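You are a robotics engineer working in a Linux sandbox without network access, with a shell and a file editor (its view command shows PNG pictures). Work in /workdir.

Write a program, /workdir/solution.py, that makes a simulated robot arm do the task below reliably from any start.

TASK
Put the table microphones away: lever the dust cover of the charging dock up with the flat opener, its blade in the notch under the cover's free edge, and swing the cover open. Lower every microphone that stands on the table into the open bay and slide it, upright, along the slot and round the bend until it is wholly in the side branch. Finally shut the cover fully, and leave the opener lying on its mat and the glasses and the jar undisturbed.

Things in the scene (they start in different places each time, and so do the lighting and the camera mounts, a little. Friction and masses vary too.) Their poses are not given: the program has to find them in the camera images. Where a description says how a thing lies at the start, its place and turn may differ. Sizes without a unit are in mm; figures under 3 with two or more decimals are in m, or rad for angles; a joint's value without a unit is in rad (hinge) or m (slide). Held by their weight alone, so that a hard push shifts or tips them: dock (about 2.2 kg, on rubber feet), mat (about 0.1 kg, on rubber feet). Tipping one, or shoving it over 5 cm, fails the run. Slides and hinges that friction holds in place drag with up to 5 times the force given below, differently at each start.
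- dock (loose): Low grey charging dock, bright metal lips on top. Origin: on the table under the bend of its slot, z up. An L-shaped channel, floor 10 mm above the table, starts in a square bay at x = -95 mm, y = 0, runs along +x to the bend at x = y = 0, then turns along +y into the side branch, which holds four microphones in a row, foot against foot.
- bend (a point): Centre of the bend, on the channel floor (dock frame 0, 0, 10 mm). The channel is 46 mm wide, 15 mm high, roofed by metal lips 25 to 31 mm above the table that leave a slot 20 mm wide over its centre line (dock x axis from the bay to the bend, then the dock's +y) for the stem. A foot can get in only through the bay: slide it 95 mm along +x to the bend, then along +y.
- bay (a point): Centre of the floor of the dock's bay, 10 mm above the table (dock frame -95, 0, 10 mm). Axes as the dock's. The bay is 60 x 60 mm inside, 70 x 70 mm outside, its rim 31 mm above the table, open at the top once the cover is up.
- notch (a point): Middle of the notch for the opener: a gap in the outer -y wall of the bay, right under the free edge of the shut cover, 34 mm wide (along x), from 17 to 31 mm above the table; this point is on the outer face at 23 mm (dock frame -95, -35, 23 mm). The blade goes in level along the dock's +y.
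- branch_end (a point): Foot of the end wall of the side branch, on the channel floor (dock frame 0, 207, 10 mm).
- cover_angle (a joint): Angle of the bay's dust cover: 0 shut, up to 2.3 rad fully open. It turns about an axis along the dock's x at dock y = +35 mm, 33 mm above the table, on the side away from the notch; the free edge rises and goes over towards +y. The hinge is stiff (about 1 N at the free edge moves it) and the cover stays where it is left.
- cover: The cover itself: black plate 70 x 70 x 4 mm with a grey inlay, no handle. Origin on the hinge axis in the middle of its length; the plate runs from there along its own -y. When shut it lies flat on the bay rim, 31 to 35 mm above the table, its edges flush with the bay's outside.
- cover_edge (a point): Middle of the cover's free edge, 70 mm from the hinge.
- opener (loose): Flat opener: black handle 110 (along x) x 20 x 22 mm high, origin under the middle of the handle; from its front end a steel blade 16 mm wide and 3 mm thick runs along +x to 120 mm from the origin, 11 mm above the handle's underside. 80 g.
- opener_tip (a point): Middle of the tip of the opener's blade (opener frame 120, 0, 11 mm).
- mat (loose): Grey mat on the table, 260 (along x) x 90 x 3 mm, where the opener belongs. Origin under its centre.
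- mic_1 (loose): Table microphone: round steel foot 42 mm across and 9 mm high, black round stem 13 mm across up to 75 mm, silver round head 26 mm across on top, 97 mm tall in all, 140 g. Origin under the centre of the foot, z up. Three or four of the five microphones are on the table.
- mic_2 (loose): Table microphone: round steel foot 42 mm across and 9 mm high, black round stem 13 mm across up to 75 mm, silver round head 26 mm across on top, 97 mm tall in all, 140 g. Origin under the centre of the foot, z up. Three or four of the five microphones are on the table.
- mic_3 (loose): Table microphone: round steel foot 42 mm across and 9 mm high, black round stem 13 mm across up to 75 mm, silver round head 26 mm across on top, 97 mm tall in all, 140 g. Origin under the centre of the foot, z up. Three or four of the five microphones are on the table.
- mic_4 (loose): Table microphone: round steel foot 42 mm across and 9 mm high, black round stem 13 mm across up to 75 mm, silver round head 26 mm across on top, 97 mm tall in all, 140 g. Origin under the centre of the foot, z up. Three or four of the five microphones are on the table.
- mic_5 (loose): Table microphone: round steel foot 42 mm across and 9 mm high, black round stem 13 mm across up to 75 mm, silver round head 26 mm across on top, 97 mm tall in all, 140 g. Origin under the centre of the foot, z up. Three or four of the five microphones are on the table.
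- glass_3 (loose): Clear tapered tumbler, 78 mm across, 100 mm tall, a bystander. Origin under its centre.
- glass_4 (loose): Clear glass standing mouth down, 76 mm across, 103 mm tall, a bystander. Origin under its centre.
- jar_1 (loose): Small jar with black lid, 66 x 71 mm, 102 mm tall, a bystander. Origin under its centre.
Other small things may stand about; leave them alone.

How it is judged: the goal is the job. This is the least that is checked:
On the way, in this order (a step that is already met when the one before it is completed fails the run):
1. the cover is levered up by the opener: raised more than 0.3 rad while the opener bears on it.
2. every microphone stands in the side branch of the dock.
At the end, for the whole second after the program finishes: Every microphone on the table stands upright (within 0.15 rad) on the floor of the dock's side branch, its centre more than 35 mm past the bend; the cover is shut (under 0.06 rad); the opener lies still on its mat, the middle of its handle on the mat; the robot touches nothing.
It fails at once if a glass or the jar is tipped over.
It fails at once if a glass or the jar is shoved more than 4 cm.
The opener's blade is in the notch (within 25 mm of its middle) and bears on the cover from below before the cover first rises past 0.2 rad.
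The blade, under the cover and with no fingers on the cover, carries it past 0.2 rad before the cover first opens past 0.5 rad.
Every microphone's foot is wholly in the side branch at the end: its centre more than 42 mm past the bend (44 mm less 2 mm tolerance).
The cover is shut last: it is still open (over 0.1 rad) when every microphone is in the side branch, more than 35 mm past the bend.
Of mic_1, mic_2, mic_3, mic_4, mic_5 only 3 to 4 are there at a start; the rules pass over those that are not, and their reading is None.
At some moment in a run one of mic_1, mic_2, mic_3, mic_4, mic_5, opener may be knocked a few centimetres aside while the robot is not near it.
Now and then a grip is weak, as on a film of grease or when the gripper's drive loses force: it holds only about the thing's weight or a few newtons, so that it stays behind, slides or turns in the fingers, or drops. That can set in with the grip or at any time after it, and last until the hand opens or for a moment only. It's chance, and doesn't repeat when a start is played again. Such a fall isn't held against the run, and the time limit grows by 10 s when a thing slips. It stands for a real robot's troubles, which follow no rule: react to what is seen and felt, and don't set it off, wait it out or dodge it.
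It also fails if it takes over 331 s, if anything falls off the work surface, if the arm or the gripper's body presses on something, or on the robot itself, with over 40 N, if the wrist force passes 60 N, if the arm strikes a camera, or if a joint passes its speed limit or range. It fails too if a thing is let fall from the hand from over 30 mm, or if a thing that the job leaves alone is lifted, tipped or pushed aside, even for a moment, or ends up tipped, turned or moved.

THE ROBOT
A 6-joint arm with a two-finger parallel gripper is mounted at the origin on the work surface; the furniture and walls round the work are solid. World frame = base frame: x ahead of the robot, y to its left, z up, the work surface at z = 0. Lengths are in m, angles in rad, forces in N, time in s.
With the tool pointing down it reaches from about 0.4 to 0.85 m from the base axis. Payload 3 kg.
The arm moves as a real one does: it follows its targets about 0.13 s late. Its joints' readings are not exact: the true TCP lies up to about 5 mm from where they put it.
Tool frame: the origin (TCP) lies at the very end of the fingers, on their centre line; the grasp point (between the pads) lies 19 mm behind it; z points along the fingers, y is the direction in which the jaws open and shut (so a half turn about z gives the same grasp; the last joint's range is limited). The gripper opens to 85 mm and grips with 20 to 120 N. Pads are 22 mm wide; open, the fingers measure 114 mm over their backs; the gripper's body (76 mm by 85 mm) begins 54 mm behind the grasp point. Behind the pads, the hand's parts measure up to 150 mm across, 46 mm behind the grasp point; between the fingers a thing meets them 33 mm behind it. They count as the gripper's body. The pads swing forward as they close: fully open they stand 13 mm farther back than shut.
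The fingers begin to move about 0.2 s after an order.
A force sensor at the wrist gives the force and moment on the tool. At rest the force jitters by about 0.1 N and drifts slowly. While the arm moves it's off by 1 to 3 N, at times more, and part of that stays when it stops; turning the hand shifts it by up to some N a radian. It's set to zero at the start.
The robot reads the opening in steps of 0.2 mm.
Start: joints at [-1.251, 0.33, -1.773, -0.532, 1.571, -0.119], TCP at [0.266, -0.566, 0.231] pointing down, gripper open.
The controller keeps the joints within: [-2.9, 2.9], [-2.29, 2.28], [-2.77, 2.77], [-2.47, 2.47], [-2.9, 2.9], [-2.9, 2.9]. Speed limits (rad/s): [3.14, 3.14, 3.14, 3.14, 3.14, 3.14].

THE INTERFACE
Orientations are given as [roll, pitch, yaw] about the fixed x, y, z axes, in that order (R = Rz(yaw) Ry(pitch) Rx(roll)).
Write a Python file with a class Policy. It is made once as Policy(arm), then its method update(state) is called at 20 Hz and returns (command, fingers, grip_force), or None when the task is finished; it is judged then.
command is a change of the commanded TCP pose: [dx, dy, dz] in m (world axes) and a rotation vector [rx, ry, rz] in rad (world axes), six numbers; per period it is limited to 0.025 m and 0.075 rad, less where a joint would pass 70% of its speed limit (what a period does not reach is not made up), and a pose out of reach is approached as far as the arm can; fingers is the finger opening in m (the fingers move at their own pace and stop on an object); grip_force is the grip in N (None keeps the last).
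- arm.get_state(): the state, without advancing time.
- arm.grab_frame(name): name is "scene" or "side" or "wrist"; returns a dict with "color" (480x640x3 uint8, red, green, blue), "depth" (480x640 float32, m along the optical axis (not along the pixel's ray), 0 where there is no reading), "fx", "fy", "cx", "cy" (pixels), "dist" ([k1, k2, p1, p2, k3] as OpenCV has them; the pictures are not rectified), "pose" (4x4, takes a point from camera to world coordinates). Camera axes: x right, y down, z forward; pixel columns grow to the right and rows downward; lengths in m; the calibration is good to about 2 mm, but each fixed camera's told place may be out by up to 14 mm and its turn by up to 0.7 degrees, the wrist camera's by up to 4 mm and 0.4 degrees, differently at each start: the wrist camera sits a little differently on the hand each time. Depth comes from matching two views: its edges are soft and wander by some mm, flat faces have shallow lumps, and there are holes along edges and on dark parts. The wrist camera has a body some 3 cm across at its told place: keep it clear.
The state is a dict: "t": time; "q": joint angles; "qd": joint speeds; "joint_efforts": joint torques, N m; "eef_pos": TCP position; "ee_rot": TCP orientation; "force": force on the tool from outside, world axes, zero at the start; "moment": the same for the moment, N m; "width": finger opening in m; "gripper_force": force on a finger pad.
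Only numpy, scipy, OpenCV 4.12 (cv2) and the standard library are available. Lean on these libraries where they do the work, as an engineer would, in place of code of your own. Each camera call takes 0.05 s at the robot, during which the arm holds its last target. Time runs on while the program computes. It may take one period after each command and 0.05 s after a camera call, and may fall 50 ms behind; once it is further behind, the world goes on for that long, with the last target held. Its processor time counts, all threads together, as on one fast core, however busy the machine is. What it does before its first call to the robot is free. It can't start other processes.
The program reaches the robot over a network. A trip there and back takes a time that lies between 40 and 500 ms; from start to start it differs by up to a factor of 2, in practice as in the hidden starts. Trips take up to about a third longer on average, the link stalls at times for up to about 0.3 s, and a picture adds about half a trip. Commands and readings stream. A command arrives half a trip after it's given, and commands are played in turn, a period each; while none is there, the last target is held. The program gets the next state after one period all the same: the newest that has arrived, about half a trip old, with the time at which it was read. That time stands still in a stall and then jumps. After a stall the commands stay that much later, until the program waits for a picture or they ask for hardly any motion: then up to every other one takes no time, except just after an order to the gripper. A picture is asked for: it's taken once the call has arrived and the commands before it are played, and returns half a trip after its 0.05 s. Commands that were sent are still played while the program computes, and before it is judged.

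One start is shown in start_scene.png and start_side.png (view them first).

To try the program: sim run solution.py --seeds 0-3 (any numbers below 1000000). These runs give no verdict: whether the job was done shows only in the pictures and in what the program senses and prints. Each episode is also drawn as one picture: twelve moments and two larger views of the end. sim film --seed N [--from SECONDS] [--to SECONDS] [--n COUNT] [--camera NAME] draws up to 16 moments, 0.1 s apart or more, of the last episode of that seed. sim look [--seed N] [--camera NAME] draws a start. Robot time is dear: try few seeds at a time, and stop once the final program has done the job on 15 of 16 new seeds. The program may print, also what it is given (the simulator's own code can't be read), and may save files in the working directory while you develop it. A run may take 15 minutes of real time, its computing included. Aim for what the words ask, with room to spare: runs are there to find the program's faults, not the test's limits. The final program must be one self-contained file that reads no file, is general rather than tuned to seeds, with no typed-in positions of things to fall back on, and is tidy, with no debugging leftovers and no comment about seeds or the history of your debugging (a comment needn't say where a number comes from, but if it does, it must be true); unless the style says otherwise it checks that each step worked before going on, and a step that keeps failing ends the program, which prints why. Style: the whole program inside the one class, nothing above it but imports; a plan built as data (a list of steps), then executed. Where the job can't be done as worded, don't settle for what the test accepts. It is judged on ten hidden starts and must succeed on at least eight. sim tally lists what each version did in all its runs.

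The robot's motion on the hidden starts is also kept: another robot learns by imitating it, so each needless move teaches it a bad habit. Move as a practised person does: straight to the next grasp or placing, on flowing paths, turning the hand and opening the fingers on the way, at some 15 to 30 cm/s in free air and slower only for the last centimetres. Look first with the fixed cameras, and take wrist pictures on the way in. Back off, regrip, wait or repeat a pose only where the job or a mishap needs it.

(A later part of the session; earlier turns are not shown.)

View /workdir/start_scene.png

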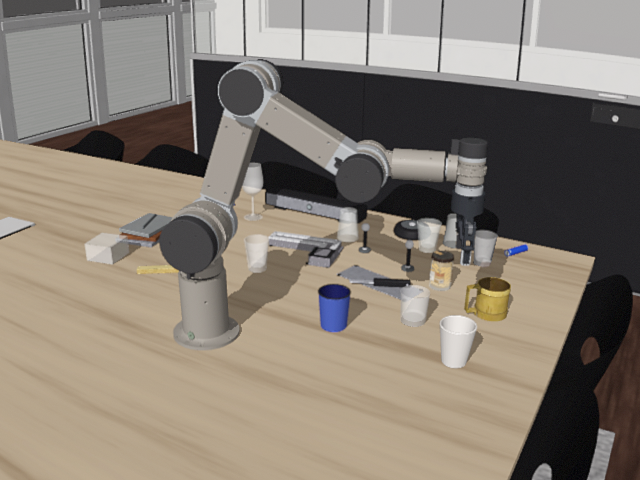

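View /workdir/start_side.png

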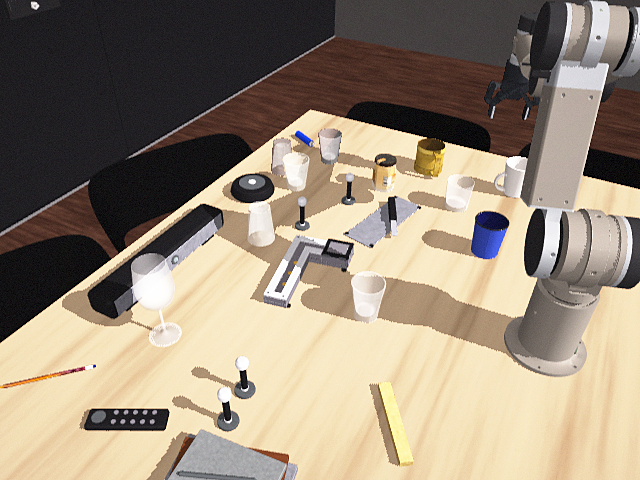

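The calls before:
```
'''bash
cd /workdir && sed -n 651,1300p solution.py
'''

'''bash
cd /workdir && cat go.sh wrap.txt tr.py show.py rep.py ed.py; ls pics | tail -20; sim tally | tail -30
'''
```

```text
        return middle + np.clip(self._wrap(yaw - middle), -self.WRIST_RANGE, self.WRIST_RANGE)

    # ------------------------------------------------------------- clearance

    def _height_map(self, margin, leave_out=None, unsure=0.0):
        """Heights of everything on the table but `leave_out`, each widened by `margin`.

        Loose microphones, which may have been knocked, are widened by `unsure` as well.
        """
        points = [self.bystanders]
        for mic in self.mics:
            if mic is not leave_out:
                half = 0.01 if mic.stowed else 0.01 + unsure
                points.append(self._box(-half, half, -half, half, 0, 0, 0.005) + mic.top)
        if leave_out != "opener":
            points.append(self._place(self.opener, self._box(-0.055, 0.12, -0.01, 0.01, 0.025, 0.025)))
        dock = [self._box(-0.13, 0.028, -0.033, 0.033, self.RIM, self.RIM, 0.005),
                self._box(-0.028, 0.028, 0, 0.212, self.RIM, self.RIM, 0.005)]
        if self.held != "opener":   # a held opener only ever comes at the cover's free side
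            dock += [self._box(-0.13, -0.06, y, y, z, z, 0.005) for y, z in
                     (self._on_cover(self.cover, r, 0) for r in np.linspace(0, 0.07, 15))]
        points = np.vstack(points + [self._place(self.dock, np.vstack(dock))])
        heights = np.zeros(self.MAP_SHAPE, np.float32)
        np.maximum.at(heights, self._map_cells(points), points[:, 2].astype(np.float32))
        size = 2 * round(margin / self.MAP_CELL) + 1
        return cv2.dilate(heights, cv2.getStructuringElement(cv2.MORPH_ELLIPSE, (size, size)))

    def _map_cells(self, points):
        cells = ((points[..., :2] - self.MAP_CORNER) / self.MAP_CELL).astype(int)
        return (np.clip(cells[..., 1], 0, self.MAP_SHAPE[0] - 1),
                np.clip(cells[..., 0], 0, self.MAP_SHAPE[1] - 1))

    def _hand_points(self, load=None):
        """Points on the underside of the hand and of its load, in the tool frame."""
        half = (self.OPENING if load is None else self.held_width) / 2
        parts = [self._box(-0.012, 0.012, -half - 0.014, half + 0.014, 0, 0),
                 self._box(-0.020, 0.020, -half - 0.026, half + 0.026, -0.04, -0.04),
                 self._box(-0.020, 0.020, -0.072, 0.072, -0.058, -0.058),
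                 self._box(-0.038, 0.038, -0.042, 0.042, -0.073, -0.073),
                 self._box(-0.045, 0.045, -0.045, 0.045, -0.16, -0.16),
                 self._box(0.060, 0.092, -0.015, 0.020, -0.127, -0.127)]
        if load == "opener":
            parts.append(self._apply(self.hold, self._box(-0.055, 0.12, -0.01, 0.01, 0, 0)))
            if not self.firm:
                parts.append(self._box(-0.05, 0.05, -0.01, 0.01, 0.07, 0.07))
        elif load is not None:
            low = self.MIC_HOLD + 0.005
            disc = self._box(-0.021, 0.021, -0.021, 0.021, low, low, 0.007)
            parts.append(disc[np.hypot(disc[:, 0], disc[:, 1]) < 0.023])
        return np.vstack(parts)

    def _intrusion(self, poses, heights, parts):
        """For each hand pose, how far the points `parts` would dip into the height map."""
        points = np.array([self._apply(self._matrix(pose), parts) for pose in poses])
        return (heights[self._map_cells(points)] - points[..., 2]).max(axis=1)

    def _crowding(self, poses, thing):
        """For each pose of the open hand round `thing`: 0 if it has room, up to 3 if it has none."""
        parts = self._hand_points()
        return sum(self._intrusion(poses, self._height_map(margin, thing), parts) > 0
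                   for margin in (0.005, 0.010, 0.015))

    def _free_yaw(self, mic, top):
        """The hand's yaw for holding a head at `top`: jaws across the branch if there is room."""
        yaws = [self._reachable(self.dock[2] + np.pi / 2 + turn, top)
                for turn in (0, -0.3, 0.3, -0.6, 0.6, -0.9, 0.9, -1.2, -1.57)]
        height = top[2] - self.MIC_HEIGHT + self.MIC_HOLD - 0.005
        return yaws[self._crowding([[*top[:2], height, yaw, 0] for yaw in yaws], mic).argmin()]

    # --------------------------------------------------------------- cameras

    def _camera_points(self, name, frame):
        """The picture's points in the camera's frame, NaN where there is no depth."""
        if name not in self.rays:
            rows, columns = frame["depth"].shape
            pixels = np.dstack(np.meshgrid(np.arange(columns), np.arange(rows))).astype(np.float32)
            flat = cv2.undistortPoints(pixels.reshape(-1, 1, 2), self._intrinsics(frame),
                                       frame["dist"]).reshape(rows, columns, 2)
            self.rays[name] = np.dstack([flat, np.ones((rows, columns), np.float32)])
        depth = np.where(frame["depth"] > 0, frame["depth"], np.float32("nan"))
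        return self.rays[name] * depth[..., None]

    @staticmethod
    def _intrinsics(frame):
        return np.array([[frame["fx"], 0, frame["cx"]], [0, frame["fy"], frame["cy"]], [0, 0, 1]])

    def _calibrate_wrist(self):
        """Corrects the wrist camera's told mount by where it sees the open finger pads."""
        def peak(values):
            if len(values) < 20:
                raise self.Mishap("the finger pads are not in sight")
            counts, edges = np.histogram(values, np.arange(-0.1, 0.1, 0.0003))
            value = edges[np.convolve(counts, np.ones(3), "same").argmax()]
            for _ in range(4):
                value = values[np.abs(values - value) < 0.0007].mean()
            return value

        frame = self.arm.grab_frame("wrist")
        tool = np.eye(4)
        tool[:3, :3] = Rotation.from_euler("xyz", self.state["ee_rot"]).as_matrix()
        tool[:3, 3] = self.state["eef_pos"]
        told = np.linalg.inv(tool) @ frame["pose"]
        points = cv2.transform(self._camera_points("wrist", frame), told[:3]).reshape(-1, 3)
        points = points[(np.abs(points[:, 0]) < 0.018) & (np.abs(points[:, 2] + 0.039) < 0.019)]
        corners = []
        for side in (1, -1):
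            x, y, z = points[np.abs(points[:, 1] * side - 0.046) < 0.012].T
            face = peak(y[z > -0.044])
            rim = np.abs((y - face) * side - 0.0035) < 0.002
            front = peak(x[rim & (z > -0.044)])
            corners.append([front, face, peak(z[rim & (x < front - 0.0015)])])
        across = np.subtract(*corners)
        fix = np.eye(4)
        fix[:3, :3] = Rotation.from_euler("z", np.arctan2(across[0], across[1])).as_matrix()
        fix[:3, 3] = [self.PAD_EDGE, 0, self.PAD_ROOT] - fix[:3, :3] @ np.mean(corners, axis=0)
        self.told_mount, self.mount = told, fix @ told

    def _look(self, name="wrist"):
        """Takes a picture and returns its points, levelled so that the table lies at z = 0."""
        frame = self.arm.grab_frame(name)
        camera = tool = frame["pose"]
        if name == "wrist":
            tool = camera @ np.linalg.inv(self.told_mount)
            camera = tool @ self.mount
        seen = self._camera_points(name, frame)
        colour = frame["color"].astype(np.float32)
        wood = colour[..., 0] > 1.14 * colour[..., 2] + 3
        table = self._apply(camera, seen[::4, ::4][wood[::4, ::4]])
        table = table[(np.abs(table[:, 2]) < 0.04) & (np.hypot(*table[:, :2].T) < 0.95)]
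        level = np.eye(4)
        level[2, 3] = -self.sag
        if len(table) > 500:
            terms = np.c_[table[:, :2] - tool[:2, 3], np.ones(len(table))]
            misfit = table[:, 2] - np.median(table[:, 2])
            for _ in range(5):
                good = np.abs(misfit) <= 3.5 * np.median(np.abs(misfit))
                plane = np.linalg.solve(terms[good].T @ terms[good], terms[good].T @ table[good, 2])
                misfit = table[:, 2] - terms @ plane
            level[:3, :3] = Rotation.from_rotvec([-plane[1], plane[0], 0]).as_matrix()
            level[:3, 3] = tool[:3, 3] - level[:3, :3] @ tool[:3, 3] - [0, 0, plane[2]]
            if name == "wrist":
                self.sag = plane[2]
        camera, tool = level @ camera, level @ tool
        smooth = self._smooth(frame["depth"], 3)
        if name == "wrist":
            x, y, z = cv2.split(cv2.transform(seen, self.mount[:3]))
            gap = self.fingers if self.held is None else self.held_width
            hand = (z < 0.003) & (np.abs(x) < 0.025) & (np.abs(y) > gap / 2 - 0.006)
            smooth &= ~(hand | ((z < -0.04) & (np.abs(x) < 0.05)))
        return SimpleNamespace(frame=frame, camera=camera, tool=tool, colour=colour, wood=wood,
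                               smooth=smooth, points=cv2.transform(seen, camera[:3]))

    @staticmethod
    def _smooth(depth, size):
        """The pixels with no depth edge in a window of `size`; edges smear out into ghost points."""
        window = np.ones((size, size), np.uint8)
        nearest = cv2.erode(np.where(depth > 0, depth, np.float32(9)), window)
        return (depth > 0) & (cv2.dilate(depth, window) - nearest < 0.03 * depth)

    def _sample(self, view, image, points):
        """The values of `image` where the camera sees the rows x columns of world `points`."""
        seen = self._apply(np.linalg.inv(view.camera), points)
        flat = seen[..., :2] / seen[..., 2:]
        k1, k2, _, _, k3 = view.frame["dist"]
        r2 = np.minimum((flat ** 2).sum(axis=-1, keepdims=True), 2)
        flat = flat * (1 + r2 * (k1 + r2 * (k2 + r2 * k3)))
        matrix = self._intrinsics(view.frame)
        pixels = (flat * matrix.diagonal()[:2] + matrix[:2, 2]).astype(np.float32)
        return cv2.remap(np.ascontiguousarray(image, np.float32), pixels, None, cv2.INTER_LINEAR,
                         borderValue=np.nan)

    # ------------------------------------------------------------ perception

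    def _match(self, inside, outside, outline, centre, reach, yaws, cell):
        """The flat pose within `reach` of `centre` at which `outline` holds the points
        `inside` and is bordered by the points `outside`, and the area that agrees."""
        half = int((np.linalg.norm(outline, axis=1).max() + 0.02) / cell)
        size = 2 * (half + int(reach / cell)) + 1
        corner = np.asarray(centre[:2]) - size // 2 * cell
        evidence = np.zeros((size, size), np.float32)
        for points, sign in ((outside, -1), (inside, 1)):
            cells = np.round((points[:, :2] - corner) / cell).astype(int)
            cells = cells[((cells >= 0) & (cells < size)).all(axis=1)]
            evidence[cells[:, 1], cells[:, 0]] = sign
        border = np.ones((2 * int(0.012 / cell) + 1,) * 2, np.uint8)
        best, pose = -np.inf, None
        for yaw in yaws:
            shape = np.zeros((2 * half + 1,) * 2, np.float32)
            corners = self._place([0, 0, yaw], outline) / cell + half
            cv2.fillPoly(shape, [np.round(corners * 16).astype(np.int32)], 1, shift=4)
            scores = cv2.matchTemplate(evidence, 2 * shape - cv2.dilate(shape, border), cv2.TM_CCORR)
            _, score, _, where = cv2.minMaxLoc(scores)
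            if score > best:
                best, pose = score, np.r_[corner + (np.array(where) + half) * cell, yaw]
        return pose, best * cell ** 2

    def _search(self, inside, outside, outline, centre, reach, yaws):
        """A coarse match followed by a finer one."""
        pose, _ = self._match(inside, outside, outline, centre, reach, yaws, 0.010)
        return self._match(inside, outside, outline, pose, 0.016,
                           pose[2] + np.linspace(-0.12, 0.12, 9), 0.004)

    @staticmethod
    def _between(view, low, high, mask=True):
        z = view.points[..., 2]
        return view.points[(z > low) & (z < high) & mask]

    def _find_dock(self, view):
        pose, area = self._search(self._between(view, 0.018, 0.045), self._between(view, -0.02, 0.010),
                                  self.DOCK_OUTLINE, (0.55, 0), 0.4, np.arange(-np.pi, np.pi, 0.15))
        if area < 0.010:
            raise self.Mishap("the dock is not in sight")
        return pose

    def _mat_evidence(self, view):
        return (self._between(view, -0.010, 0.011, ~view.wood),
                self._between(view, -0.02, 0.02, view.wood))

    def _find_mat(self, view):
        pose, area = self._search(*self._mat_evidence(view), self.MAT_OUTLINE, (0.55, 0), 0.45,
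                                  np.arange(0, np.pi, 0.15))
        if area < 0.010:
            raise self.Mishap("the mat is not in sight")
        return pose

    def _refine_mat(self, view):
        pose, area = self._match(*self._mat_evidence(view), self.MAT_OUTLINE, self.mat, 0.02,
                                 self.mat[2] + np.linspace(-0.05, 0.05, 5), 0.002)
        if area > 0.015:
            self.mat = pose

    def _correct_survey(self, offset):
        """Moves what only the side camera has seen by that camera's error."""
        self.bystanders[:, :2] += offset
        for mic in self.mics:
            if not mic.seen:
                mic.top[:2] += offset

    def _refine_dock(self, view):
        """Fits the dock to the edges of its bright lips, after a match by height if need be."""
        if not self.dock_sure:
            pose, area = self._match(self._between(view, 0.027, 0.038, view.smooth),
                                     self._between(view, -0.01, 0.004), self.DOCK_OUTLINE, self.dock,
                                     0.04, self.dock[2] + np.linspace(-0.08, 0.08, 9), 0.002)
            if area < 0.003:
                return
            self.dock, self.dock_sure = pose, True
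        points, normals = [], []
        for a, b in zip(self.LIPS_OUTLINE, np.roll(self.LIPS_OUTLINE, -1, axis=0)):
            length = np.linalg.norm(b - a)
            if max(a[0], b[0]) > -0.05:
                along = np.arange(0.004, length - 0.003, 0.002)[:, None]
                points.append(a + along * (b - a) / length)
                normals.append(np.tile(np.array([b[1] - a[1], a[0] - b[0]]) / length, (len(along), 1)))
        points, normals = np.vstack(points), np.vstack(normals)
        start = self.dock.copy()
        for reach in (0.005, 0.002):
            offsets = np.arange(-reach, reach + 1e-6, 0.00025)
            rim = np.c_[points, np.full(len(points), self.RIM)]
            outward = np.c_[normals, np.zeros(len(points))]
            lines = self._place(self.dock, rim[:, None] + offsets[:, None] * outward[:, None])
            blue = self._sample(view, view.colour[..., 2], lines)
            sides = self._place(self.dock, rim[:, None] + np.c_[[-0.005, 0.005]] * outward[:, None])
            inner, outer = self._sample(view, view.points[..., 2], sides).T
            eye = self._local(self.dock, view.camera[:3, 3]) - rim
            fall = np.nan_to_num(blue[:, :-4] - blue[:, 4:])
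            usable = (((eye * outward).sum(axis=1) < 0.1 * eye[:, 2])
                      & (np.abs(inner - self.RIM) < 0.004) & (outer < self.RIM - 0.004)
                      & np.isfinite(blue).all(axis=1) & (fall.max(axis=1) > 0.08 * blue[:, 0]))
            if usable.sum() < 15:
< truncated lines 271-334 >
...           side = np.cross(up, sight) / np.linalg.norm(sight[:2])
            head = eye + sight * (0.086 - eye[2]) / sight[2]
            if (len(group) < 8 or not 0.078 < group[:, 2].max() < 0.112
                    or np.ptp(group @ side) > 0.036 or np.ptp(group @ np.cross(side, up)) > 0.06
                    or any(np.linalg.norm(top[:2] - head[:2]) < 0.04 for top in tops)):
                continue
            around = head + np.array([[0.024 * side, -0.024 * side, 0.03 * up]])
            free = ~(self._sample(view, view.points[..., 2], around) > 0.075)
            stem = self._sample(view, grey, head + np.outer(np.linspace(-0.055, -0.03, 6), up)[:, None]
                                + np.outer(np.linspace(-0.018, 0.018, 13), side))
            darkest = np.median(stem[:, 4:9].min(axis=1))
            beside = np.median(np.minimum(stem[:, :4].max(axis=1), stem[:, 9:].max(axis=1)))
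            bright = self._sample(view, grey, head[None, None])[0, 0]
            if free.all() and darkest < 0.75 * min(bright, beside):
                tops.append(np.r_[head[:2], self.MIC_HEIGHT])
        return tops[:self.MOST_MICS]

    def _find_bystanders(self, view):
        """Points on all that stands on the table apart from the robot, the dock and the opener."""
        solid = np.zeros(self.MAP_SHAPE, np.uint8)
        solid[self._map_cells(self._between(view, 0.015, 0.24, self._smooth(view.frame["depth"], 5)))] = 1
        _, labels, stats, _ = cv2.connectedComponentsWithStats(cv2.dilate(solid, None))
        solid = (labels > 0) & (stats[labels, cv2.CC_STAT_AREA] > 40)
        points = self._between(view, 0.015, 0.24)
        points = points[solid[self._map_cells(points)]]
        points = points[(np.abs(np.hypot(*points[:, :2].T) - 0.6) < 0.42) & (points[:, 0] > 0)]
        robot = (np.hypot(*(points[:, :2] - self.pose[:2]).T) < 0.12) & (points[:, 2] > 0.15)
        mat = (np.abs(self._local(self.mat, points[:, :2])) < [0.15, 0.08]).all(axis=1)
        return points[~(robot | ((mat | self._over_dock(points, 0.025)) & (points[:, 2] < 0.05)))]

    def _find_heads(self, view):
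        """Tops of the upright microphones in a wrist picture."""
        tops = []
        for group in self._clusters(self._between(view, 0.086, 0.135, view.smooth), 0.003):
            height = np.percentile(group[:, 2], 85) if len(group) > 150 else 0
            cap = group[np.abs(group[:, 2] - height) < 0.004, :2]
            if height < 0.09 or len(cap) < 100:
                continue
            near = np.hypot(*(cap - np.median(cap, axis=0)).T) < self.HEAD_RADIUS
            if near.mean() > 0.9 and min(cv2.minAreaRect(cap[near])[1]) > 0.015:
                tops.append(np.r_[cv2.minEnclosingCircle(cap[near])[0], height])
        return tops

    def _add_mic(self, top):
        number = max((mic.number for mic in self.mics), default=0) + 1
        self.mics.append(SimpleNamespace(number=number, top=top, seen=False, stowed=False))
        self.bystanders = self.bystanders[np.hypot(*(self.bystanders[:, :2] - top[:2]).T) > 0.035]

    def _track_mics(self, view):
        """Matches the heads in a wrist picture to the microphones; returns the numbers seen."""
        mics = [mic for mic in self.mics if mic is not self.held]
        tops = self._find_heads(view)
        distances = np.array([[np.linalg.norm(top[:2] - mic.top[:2]) for mic in mics]
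                              for top in tops]).reshape(len(tops), len(mics))
        reach = np.array([0.03 if mic.stowed else 0.16 for mic in mics])
        seen, strangers = [], set(range(len(tops)))
        for i, j in zip(*linear_sum_assignment(np.where(distances < reach, np.sqrt(distances), 1))):
            if distances[i, j] < reach[j]:
                mics[j].top, mics[j].seen = tops[i], True
                seen.append(mics[j].number)
                strangers.remove(i)
        for i in strangers:
            if len(self.mics) < self.MOST_MICS and abs(tops[i][2] - self.MIC_HEIGHT) < 0.003:
                self._add_mic(tops[i])
        return seen

    def _measure_foot(self, view):
        """The middle of the held foot's underside, ahead of, left of and above the TCP, or None."""
        level = view.tool[2, 3] - self.MIC_HOLD + self.FOOT_TOP
        points = self._between(view, level - 0.024, level + 0.012, view.smooth)
        points = self._local(self._flat(view.tool), points[~self._on_dock(points)])
        points = points[(np.abs(points[:, 0]) < 0.042) & (np.abs(points[:, 1]) < 0.028)]
        if len(points) < 500:
            return None
        terms = np.c_[points[:, :2], np.ones(len(points))]
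        misfit = points[:, 2] - np.median(points[:, 2])
        for limit in (0.005, 0.003, 0.002):
            disc = np.abs(misfit) < limit
            plane = np.linalg.lstsq(terms[disc], points[disc, 2], rcond=None)[0]
            misfit = points[:, 2] - terms @ plane
        rim = cv2.convexHull(points[disc, :2].astype(np.float32))[:, 0].astype(float)
        x, y, radius = least_squares(lambda c: (np.hypot(*(rim - c[:2]).T) - c[2]) * 1000,
                                     [*rim.mean(axis=0), self.FOOT_RADIUS], loss="cauchy", f_scale=0.5).x
        if abs(radius - self.FOOT_RADIUS) > 0.004:
            return None
        return np.array([x, y, plane @ [x, y, 1] - self.FOOT_TOP - view.tool[2, 3]])

    def _on_dock(self, points):
        """Which of the points lie on the dock or on its cover."""
        x, y, z = self._local(self.dock, points).T
        in_bay = (np.abs(x - self.BAY_X) < 0.026) & (np.abs(y) < 0.026) & (z > self.FLOOR + 0.004)
        body = self._over_dock(points, 0.004) & (z < self.RIM + 0.003) & ~in_bay
        y, z = self.HINGE_Y - y, z - self.HINGE_Z
        radius = y * np.cos(self.cover) + z * np.sin(self.cover)
        out = z * np.cos(self.cover) - y * np.sin(self.cover)
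        return body | ((np.abs(x - self.BAY_X) < 0.039) & (np.abs(radius - 0.034) < 0.040)
                       & (np.abs(out) < 0.005))

    def _spot_handle(self, view):
        """The flat pose, to a half turn, of the black handle in a fixed camera's picture, or None.

        It is measured from the mat in the same picture, so the camera's error drops out.
        """
        grid = np.dstack(np.meshgrid(np.arange(-0.22, 0.22, 0.004), np.arange(-0.18, 0.18, 0.004), 0))
        grid = self._place(self.mat, grid)
        heights = self._sample(view, view.points[..., 2], grid + [0, 0, 0.013])
        low = ~(heights > 0.04)
        wood = self._sample(view, view.wood, grid + [0, 0, self.MAT_TOP]) > 0.5
        mat, area = self._match(grid[low & ~wood], grid[wood], self.MAT_OUTLINE, self.mat, 0.04,
                                self.mat[2] + np.linspace(-0.04, 0.04, 3), 0.005)
        light = cv2.blur(self._sample(view, view.colour.max(axis=2), grid + [0, 0, 0.013]), (3, 3))
        free = low & np.isfinite(light) & ~self._over_dock(grid.reshape(-1, 3), 0.03).reshape(low.shape)
        cloth = free & (np.abs(self._local(mat, grid[..., :2])) < [0.12, 0.04]).all(axis=-1)
        if area < 0.012 or cloth.sum() < 400:
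            return None
        black, grey = np.percentile(light[free], 0.5), np.percentile(light[cloth], 70)
        dark = (free & (light < 0.75 * black + 0.25 * grey)).astype(np.uint8)
        dark = cv2.morphologyEx(dark, cv2.MORPH_OPEN, np.ones((3, 3), np.uint8))
        handles = []
        for group in self._clusters(np.dstack([grid[..., :2], heights])[dark > 0], 0.006):
            middle = group[:, :2].mean(axis=0)
            axes = np.linalg.svd(group[:, :2] - middle, full_matrices=False)[2]
            length, width = np.ptp(group[:, :2] @ axes.T, axis=0)
            if 0.085 < length < 0.135 and width < 0.06 and np.isfinite(group[:, 2]).sum() > 40:
                handles.append(np.r_[self._place(self.mat, self._local(mat, middle)),
                                     np.arctan2(axes[0, 1], axes[0, 0])])
        return handles[0] if len(handles) == 1 else None

    def _find_opener(self, view):
        """The 4x4 pose of the opener near where it was last seen, or None; notes a blade on edge."""
        raised, faint = (points[~self._on_dock(points)] for points in
                         (self._between(view, 0.008, 0.07, view.smooth), self._between(view, 0.006, 0.07)))
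        middle = (self.TIP - self.HANDLE_END) / 2
        line, _ = self._match(raised, self._between(view, -0.01, 0.006)[::3],
                              self.OPENER_OUTLINE - [middle, 0], self._place(self.opener, [middle, 0]),
                              0.15, np.arange(0, np.pi, 0.1), 0.005)
        for _ in range(2):
            along, across, _ = self._local(line, raised).T
            strip = (np.abs(along) < 0.09) & (np.abs(across) < 0.016)
            if strip.sum() < 800:
                return None
            slope, offset = np.polyfit(along[strip], across[strip], 1)
            line = np.r_[self._place(line, [0, offset]), line[2] + np.arctan(slope)]
        along, across, z = self._local(line, raised).T
        flanks = np.flatnonzero((np.abs(along) < 0.12) & (np.abs(np.abs(across) - 0.0048) < 0.0015))
        flanks = flanks[::len(flanks) // 600 + 1]
        if len(flanks) < 100:
            return None
        along, z = along[flanks], z[flanks]

        # Beside its centre line a flat opener steps down from the handle to the blade.
        def fit(sign, shoulder):
            ahead = sign * along - shoulder
            tops = z + (self.HANDLE_TOP - self.BLADE_TOP) * (ahead > 0)
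            slope = np.cov(ahead, tops, bias=True)[0, 1] / ahead.var()
            height = np.median(tops - slope * ahead)
            errors = np.minimum(np.abs(tops - slope * ahead - height), 0.004)
            errors[(ahead > 0.07) | (ahead < -0.115)] = 0.004
            return errors, sign, shoulder, slope, height

        errors, sign, shoulder, slope, height = min(
            (fit(sign, shoulder) for sign in (1, -1) for shoulder in np.arange(-0.03, 0.07, 0.001)),
            key=lambda result: result[0].mean())
        if errors.mean() > 0.0015:
            return None

        # On its side only the handle shows there, and the blade is a faint line beyond one end.
        self.on_side = (sign * along[errors < 0.002] > shoulder + 0.008).mean() < 0.05
        if self.on_side:
            handle = (errors < 0.002) & (sign * along < shoulder)
            top_line = np.polyfit(along[handle], z[handle], 1)
            first, last = np.percentile(along[handle], [1, 99])
            along, across, _ = self._local(line, faint).T
            along = along[np.abs(across) < 0.005]
            before = (np.abs(along - (first - 0.04)) < 0.025).sum()
            beyond = (np.abs(along - (last + 0.04)) < 0.025).sum()
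            sign, shoulder = (1, last) if beyond >= before else (-1, -first)
            slope, height = sign * top_line[0], np.polyval(top_line, sign * shoulder)
        top = self.HANDLE_WIDTH if self.on_side else self.HANDLE_TOP
        return self._frame(self._place(line, [sign * shoulder, 0, height]), line[2] + np.pi * (sign < 0),
                           -np.arctan(slope), [self.HANDLE_END, 0, top])

    def _measure_blade(self, view):
        """Updates how the opener sits in the hand, and whether firmly, from the blade's top face."""
        x, y, z = self._apply(np.linalg.inv(view.tool), self._between(view, 0.04, 0.3, view.smooth)).T
        ahead = (np.abs(y) < 0.005) & (x > 0.026) & (np.hypot(x, z) < 0.125)
        x, z, hold = x[ahead], z[ahead], np.eye(4)
        blade = np.zeros(len(x), bool)
        for tilt in np.arange(-1, 1.2, 0.015) if len(x) else ():
            offsets = z * np.cos(tilt) - x * np.sin(tilt)
            counts, edges = np.histogram(offsets, np.arange(-0.04, 0.04, 0.001))
            line = np.abs(offsets - edges[counts.argmax()] - 0.0005) < 0.001
            if line.sum() > blade.sum():
                blade = line
        if blade.sum() < 300:       # hidden: it has swung up against the hand, the handle down
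            tilt, point, origin = -0.95, [0, 0, -0.012], [self.OPENER_HOLD[0], 0, 0.012]
        else:
            slope, offset = np.polyfit(x[blade], z[blade], 1)
            tip = np.percentile(x[blade], 99.5) - self.BEVEL
            tilt, point = np.arctan(slope), [tip, 0, offset + slope * tip]
            origin = [self.TIP, 0, self.BLADE_TOP]
        hold[:3, :3] = Rotation.from_euler("YX", [-tilt, np.pi]).as_matrix()
        hold[:3, 3] = point - hold[:3, :3] @ origin
        self.firm &= abs(tilt) < 0.13 and np.linalg.norm(hold[:3, 3] - self.hold[:3, 3]) < 0.012
        self.hold = hold

    # -------------------------------------------------------------- geometry

    @staticmethod
    def _wrap(angle):
        return (angle + np.pi) % (2 * np.pi) - np.pi

    @staticmethod
    def _matrix(pose):
        """The 4x4 tool frame of a hand pose."""
        matrix = np.eye(4)
        matrix[:3, :3] = Rotation.from_euler("xyz", [np.pi, pose[4], pose[3]]).as_matrix()
        matrix[:3, 3] = pose[:3]
        return matrix

    def _pose(self, tool):
        """The hand pose of a 4x4 tool frame."""
        return np.r_[tool[:3, 3], self._reachable(self._flat(tool)[2], tool[:2, 3]),
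                     -np.arcsin(tool[2, 0])]

    @staticmethod
    def _flat(matrix):
        """The flat pose of a 4x4 frame."""
        return np.r_[matrix[:2, 3], np.arctan2(matrix[1, 0], matrix[0, 0])]

    @staticmethod
    def _frame(point, yaw, pitch, local):
        """The 4x4 frame, turned by yaw and pitch, whose point `local` lies at `point`."""
        matrix = np.eye(4)
        matrix[:3, :3] = Rotation.from_euler("ZY", [yaw, pitch]).as_matrix()
        matrix[:3, 3] = point - matrix[:3, :3] @ local
        return matrix

    @staticmethod
    def _along(line, yaw):
        """Of the two directions of a line at the angle `line`, the one nearer to `yaw`."""
        return yaw + (line - yaw + np.pi / 2) % np.pi - np.pi / 2

    @staticmethod
    def _apply(matrix, points):
        return np.asarray(points) @ matrix[:3, :3].T + matrix[:3, 3]

    @staticmethod
    def _place(pose, points):
        """Points given in a flat pose's frame, in the world; heights stay as they are."""
        points = np.array(points, float)
        c, s = np.cos(pose[2]), np.sin(pose[2])
        points[..., :2] = points[..., :2] @ [[c, s], [-s, c]] + pose[:2]
        return points

    @staticmethod
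    def _local(pose, points):
        """The inverse of _place."""
        points = np.array(points, float)
        c, s = np.cos(pose[2]), np.sin(pose[2])
        points[..., :2] = (points[..., :2] - pose[:2]) @ [[c, -s], [s, c]]
        return points

    @staticmethod
    def _box(x0, x1, y0, y1, z0, z1, step=0.008):
        """A grid of points that fills a box."""
        axes = [np.linspace(a, b, int(np.ceil((b - a) / step)) + 1)
                for a, b in ((x0, x1), (y0, y1), (z0, z1))]
        return np.stack(np.meshgrid(*axes), axis=-1).reshape(-1, 3)
```

```text
cat solution.py wrap.txt $2 > dev.py; sim run dev.py --seeds $1 2>&1

import pickle, os, time, traceback
Base = Policy
class Policy(Base):
    def __init__(s, arm):
        np.set_printoptions(precision=4, suppress=True, linewidth=200)
        s.log=[]; s.frames=[]; s.marks=[]
        class A:
            def grab_frame(_, n):
                f=arm.grab_frame(n)
                s.frames.append(dict(f,name=n,t=s.state['t'],ctx=dict(dock=s.dock if s.dock is None else s.dock.copy(),mat=s.mat,opener=s.opener,fingers=s.fingers,sag=s.sag,held=s.held,held_width=getattr(s,'held_width',0),pose=s.pose.copy(),cover=s.cover,dock_sure=s.dock_sure,hold=s.hold,on_side=s.on_side)))
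                return f
        super().__init__(A())
    def update(s, st):
        try: r=super().update(st)
        except Exception:
            traceback.print_exc(file=__import__('sys').stdout); r=None
        s.log.append((st,s.pose.copy(),s.fingers,s.sag,None if s.dock is None else s.dock.copy()))
        if r is None:
            fn='/workdir/data/r_%d.pkl'%os.getpid(); print(fn)
            pickle.dump((s.log,s.frames),open(fn,'wb'))
        return r
    def _refine_dock(s,v):
        d=s.dock.copy(); super()._refine_dock(v)
        if abs((s.dock-d)*[1,1,.4]).max()>.002: print('   dock d',((s.dock-d)*1000).round(1))
    def _measure_foot(s,*a):
        r=super()._measure_foot(*a)
        if r is None or abs(r-[0,0,-.07]).max()>.002: print('   foot',r)
        return r
    def _measure_blade(s,v):
        super()._measure_blade(v); print('   hold',s.hold[:3,3],s.hold[2,0].round(3),s.firm)
    def _measure_cover(s,v):
        c=s.cover; r=super()._measure_cover(v)
        if not r or abs(c-s.cover)>.05: print('   cover',r,round(s.cover,3))
        return r
    def _spot_handle(s,v):
        r=super()._spot_handle(v); print('   handle',None if r is None else s._local(s.mat,r[:2])); return r
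    def _track_mics(s,v):
        t=[m.top.copy() for m in s.mics]; ok=super()._track_mics(v)
        for m,a in zip(s.mics,t):
            if np.linalg.norm(m.top-a)>.02: print('   mic',m.number,'moved',m.top-a)
        if len(s.mics)>len(t): print('   new mic',s.mics[-1].top)
        return ok
    def _shut_cover(s):
        print('   row',[(s._local(s.dock,m.top)*1000).round().tolist() for m in s.mics])
        yield from super()._shut_cover()
import sys
from util import *
from solution import Policy as P
np.set_printoptions(precision=1,suppress=True,linewidth=200)
log,fr=pickle.load(open('data/r_%s.pkl'%sys.argv[1],'rb'))
t0,t1=float(sys.argv[2]),float(sys.argv[3]);k=int(sys.argv[4]) if len(sys.argv)>4 else 2
for st,pose,fi,sag,dock in log[::k]:
    if t0<=st['t']<=t1:
        d=np.r_[0,0,dock[2]]
        print('%.2f'%st['t'],P._local(dock,st['eef_pos']-[0,0,sag])*1000,'cmd',P._local(dock,pose[:3]-[0,0,sag])*1000,'F',P._local(d,st['force']),'M',(P._local(d,st['moment'])*100),'w %.1f g %.1f'%(st['width']*1000,st['gripper_force']),fi)
import sys
from util import *
log,fr=pickle.load(open('data/r_%s.pkl'%sys.argv[1],'rb'))
idx=[int(a) for a in sys.argv[2:]] or range(len(fr))
ims=[]
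for i in idx:
    im=fr[i]['color'][...,::-1].copy();cv2.putText(im,'%d t=%.1f'%(i,fr[i]['t']),(5,30),0,1,(0,0,255),2);ims.append(im)
n=3 if len(ims)<=9 else 5
ims+=[ims[0]*0]*(-len(ims)%n)
im=np.vstack([np.hstack(ims[i:i+n]) for i in range(0,len(ims),n)])
cv2.imwrite('a.png',cv2.resize(im,None,fx=3/n,fy=3/n,interpolation=cv2.INTER_AREA))
from off import *
def load(n):
    log,fr=pickle.load(open('data/r_%s.pkl'%n,'rb'))
    p=mk({'state':log[0][0],**{f['name']:f for f in fr[:2]}});fin(p._survey())
    def view(i):
        f=fr[i];p.arm.f[f['name']]=f
        for k,v in f['ctx'].items(): setattr(p,k,v)
        return p._look(f['name'])
    return p,view,log,fr
s=open('solution.py').read()
def R(a,b):
    global s
    assert s.count(a)==1,(s.count(a),a); s=s.replace(a,b)
def B(a,b,new):
    global s
    assert s.count(a)==1 and s.count(b)==1,(a,b,s.count(a),s.count(b))
    i,j=s.index(a),s.index(b); assert i<j; s=s[:i]+new+s[j:]
def save(): open('solution.py','w').write(s)
film_57_21.png
film_65_100.png
film_65_101.png
film_65_102.png
film_65_103.png
film_65_104.png
film_65_105.png
film_65_106.png
film_65_107.png
film_6_0.png
film_6_1.png
look_1.png
look_2.png
look_3.png
look_4.png
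look_5.png
part_0_3.png
part_1_2.png
part_2_4.png
part_3_21.png
version 1, probe0.py: 4 runs, on seeds 0-3; peak wrist force 0 N, highest fall 0 mm, largest shift of a thing to be left alone 0 mm
version 2, probe1.py: 2 runs, on seeds 0-1; peak wrist force 2 N, highest fall 0 mm, largest shift of a thing to be left alone 0 mm
version 3, probe0.py: 20 runs, on seeds 4-23; peak wrist force 0 N, highest fall 0 mm, largest shift of a thing to be left alone 0 mm
version 4, dev.py: 1 runs, on seeds 0; peak wrist force 42 N, highest fall 3 mm, largest shift of a thing to be left alone 0 mm
version 5, dev.py: 4 runs, on seeds 0-3; peak wrist force 34 N, highest fall 0 mm, largest shift of a thing to be left alone 0 mm
version 6, dev.py: 4 runs, on seeds 2-5; peak wrist force 15 N, highest fall 0 mm, largest shift of a thing to be left alone 0 mm
version 7, dev.py: 8 runs, on seeds 6-13; peak wrist force 13 N, highest fall 0 mm, largest shift of a thing to be left alone 0 mm
version 8, dev.py: 8 runs, on seeds 14-21; peak wrist force 41 N, highest fall 63 mm, largest shift of a thing to be left alone 0 mm
version 9, dev.py: 4 runs, on seeds 20-23; peak wrist force 14 N, highest fall 72 mm, largest shift of a thing to be left alone 0 mm
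version 10, dev.py: 1 runs, on seeds 21; peak wrist force 15 N, highest fall 72 mm, largest shift of a thing to be left alone 0 mm
version 11, dev.py: 1 runs, on seeds 21; peak wrist force 10 N, highest fall 72 mm, largest shift of a thing to be left alone 0 mm
version 12, solution.py as it stands: 8 runs, on seeds 100-107; peak wrist force 61 N, highest fall 1 mm, largest shift of a thing to be left alone 0 mm
```

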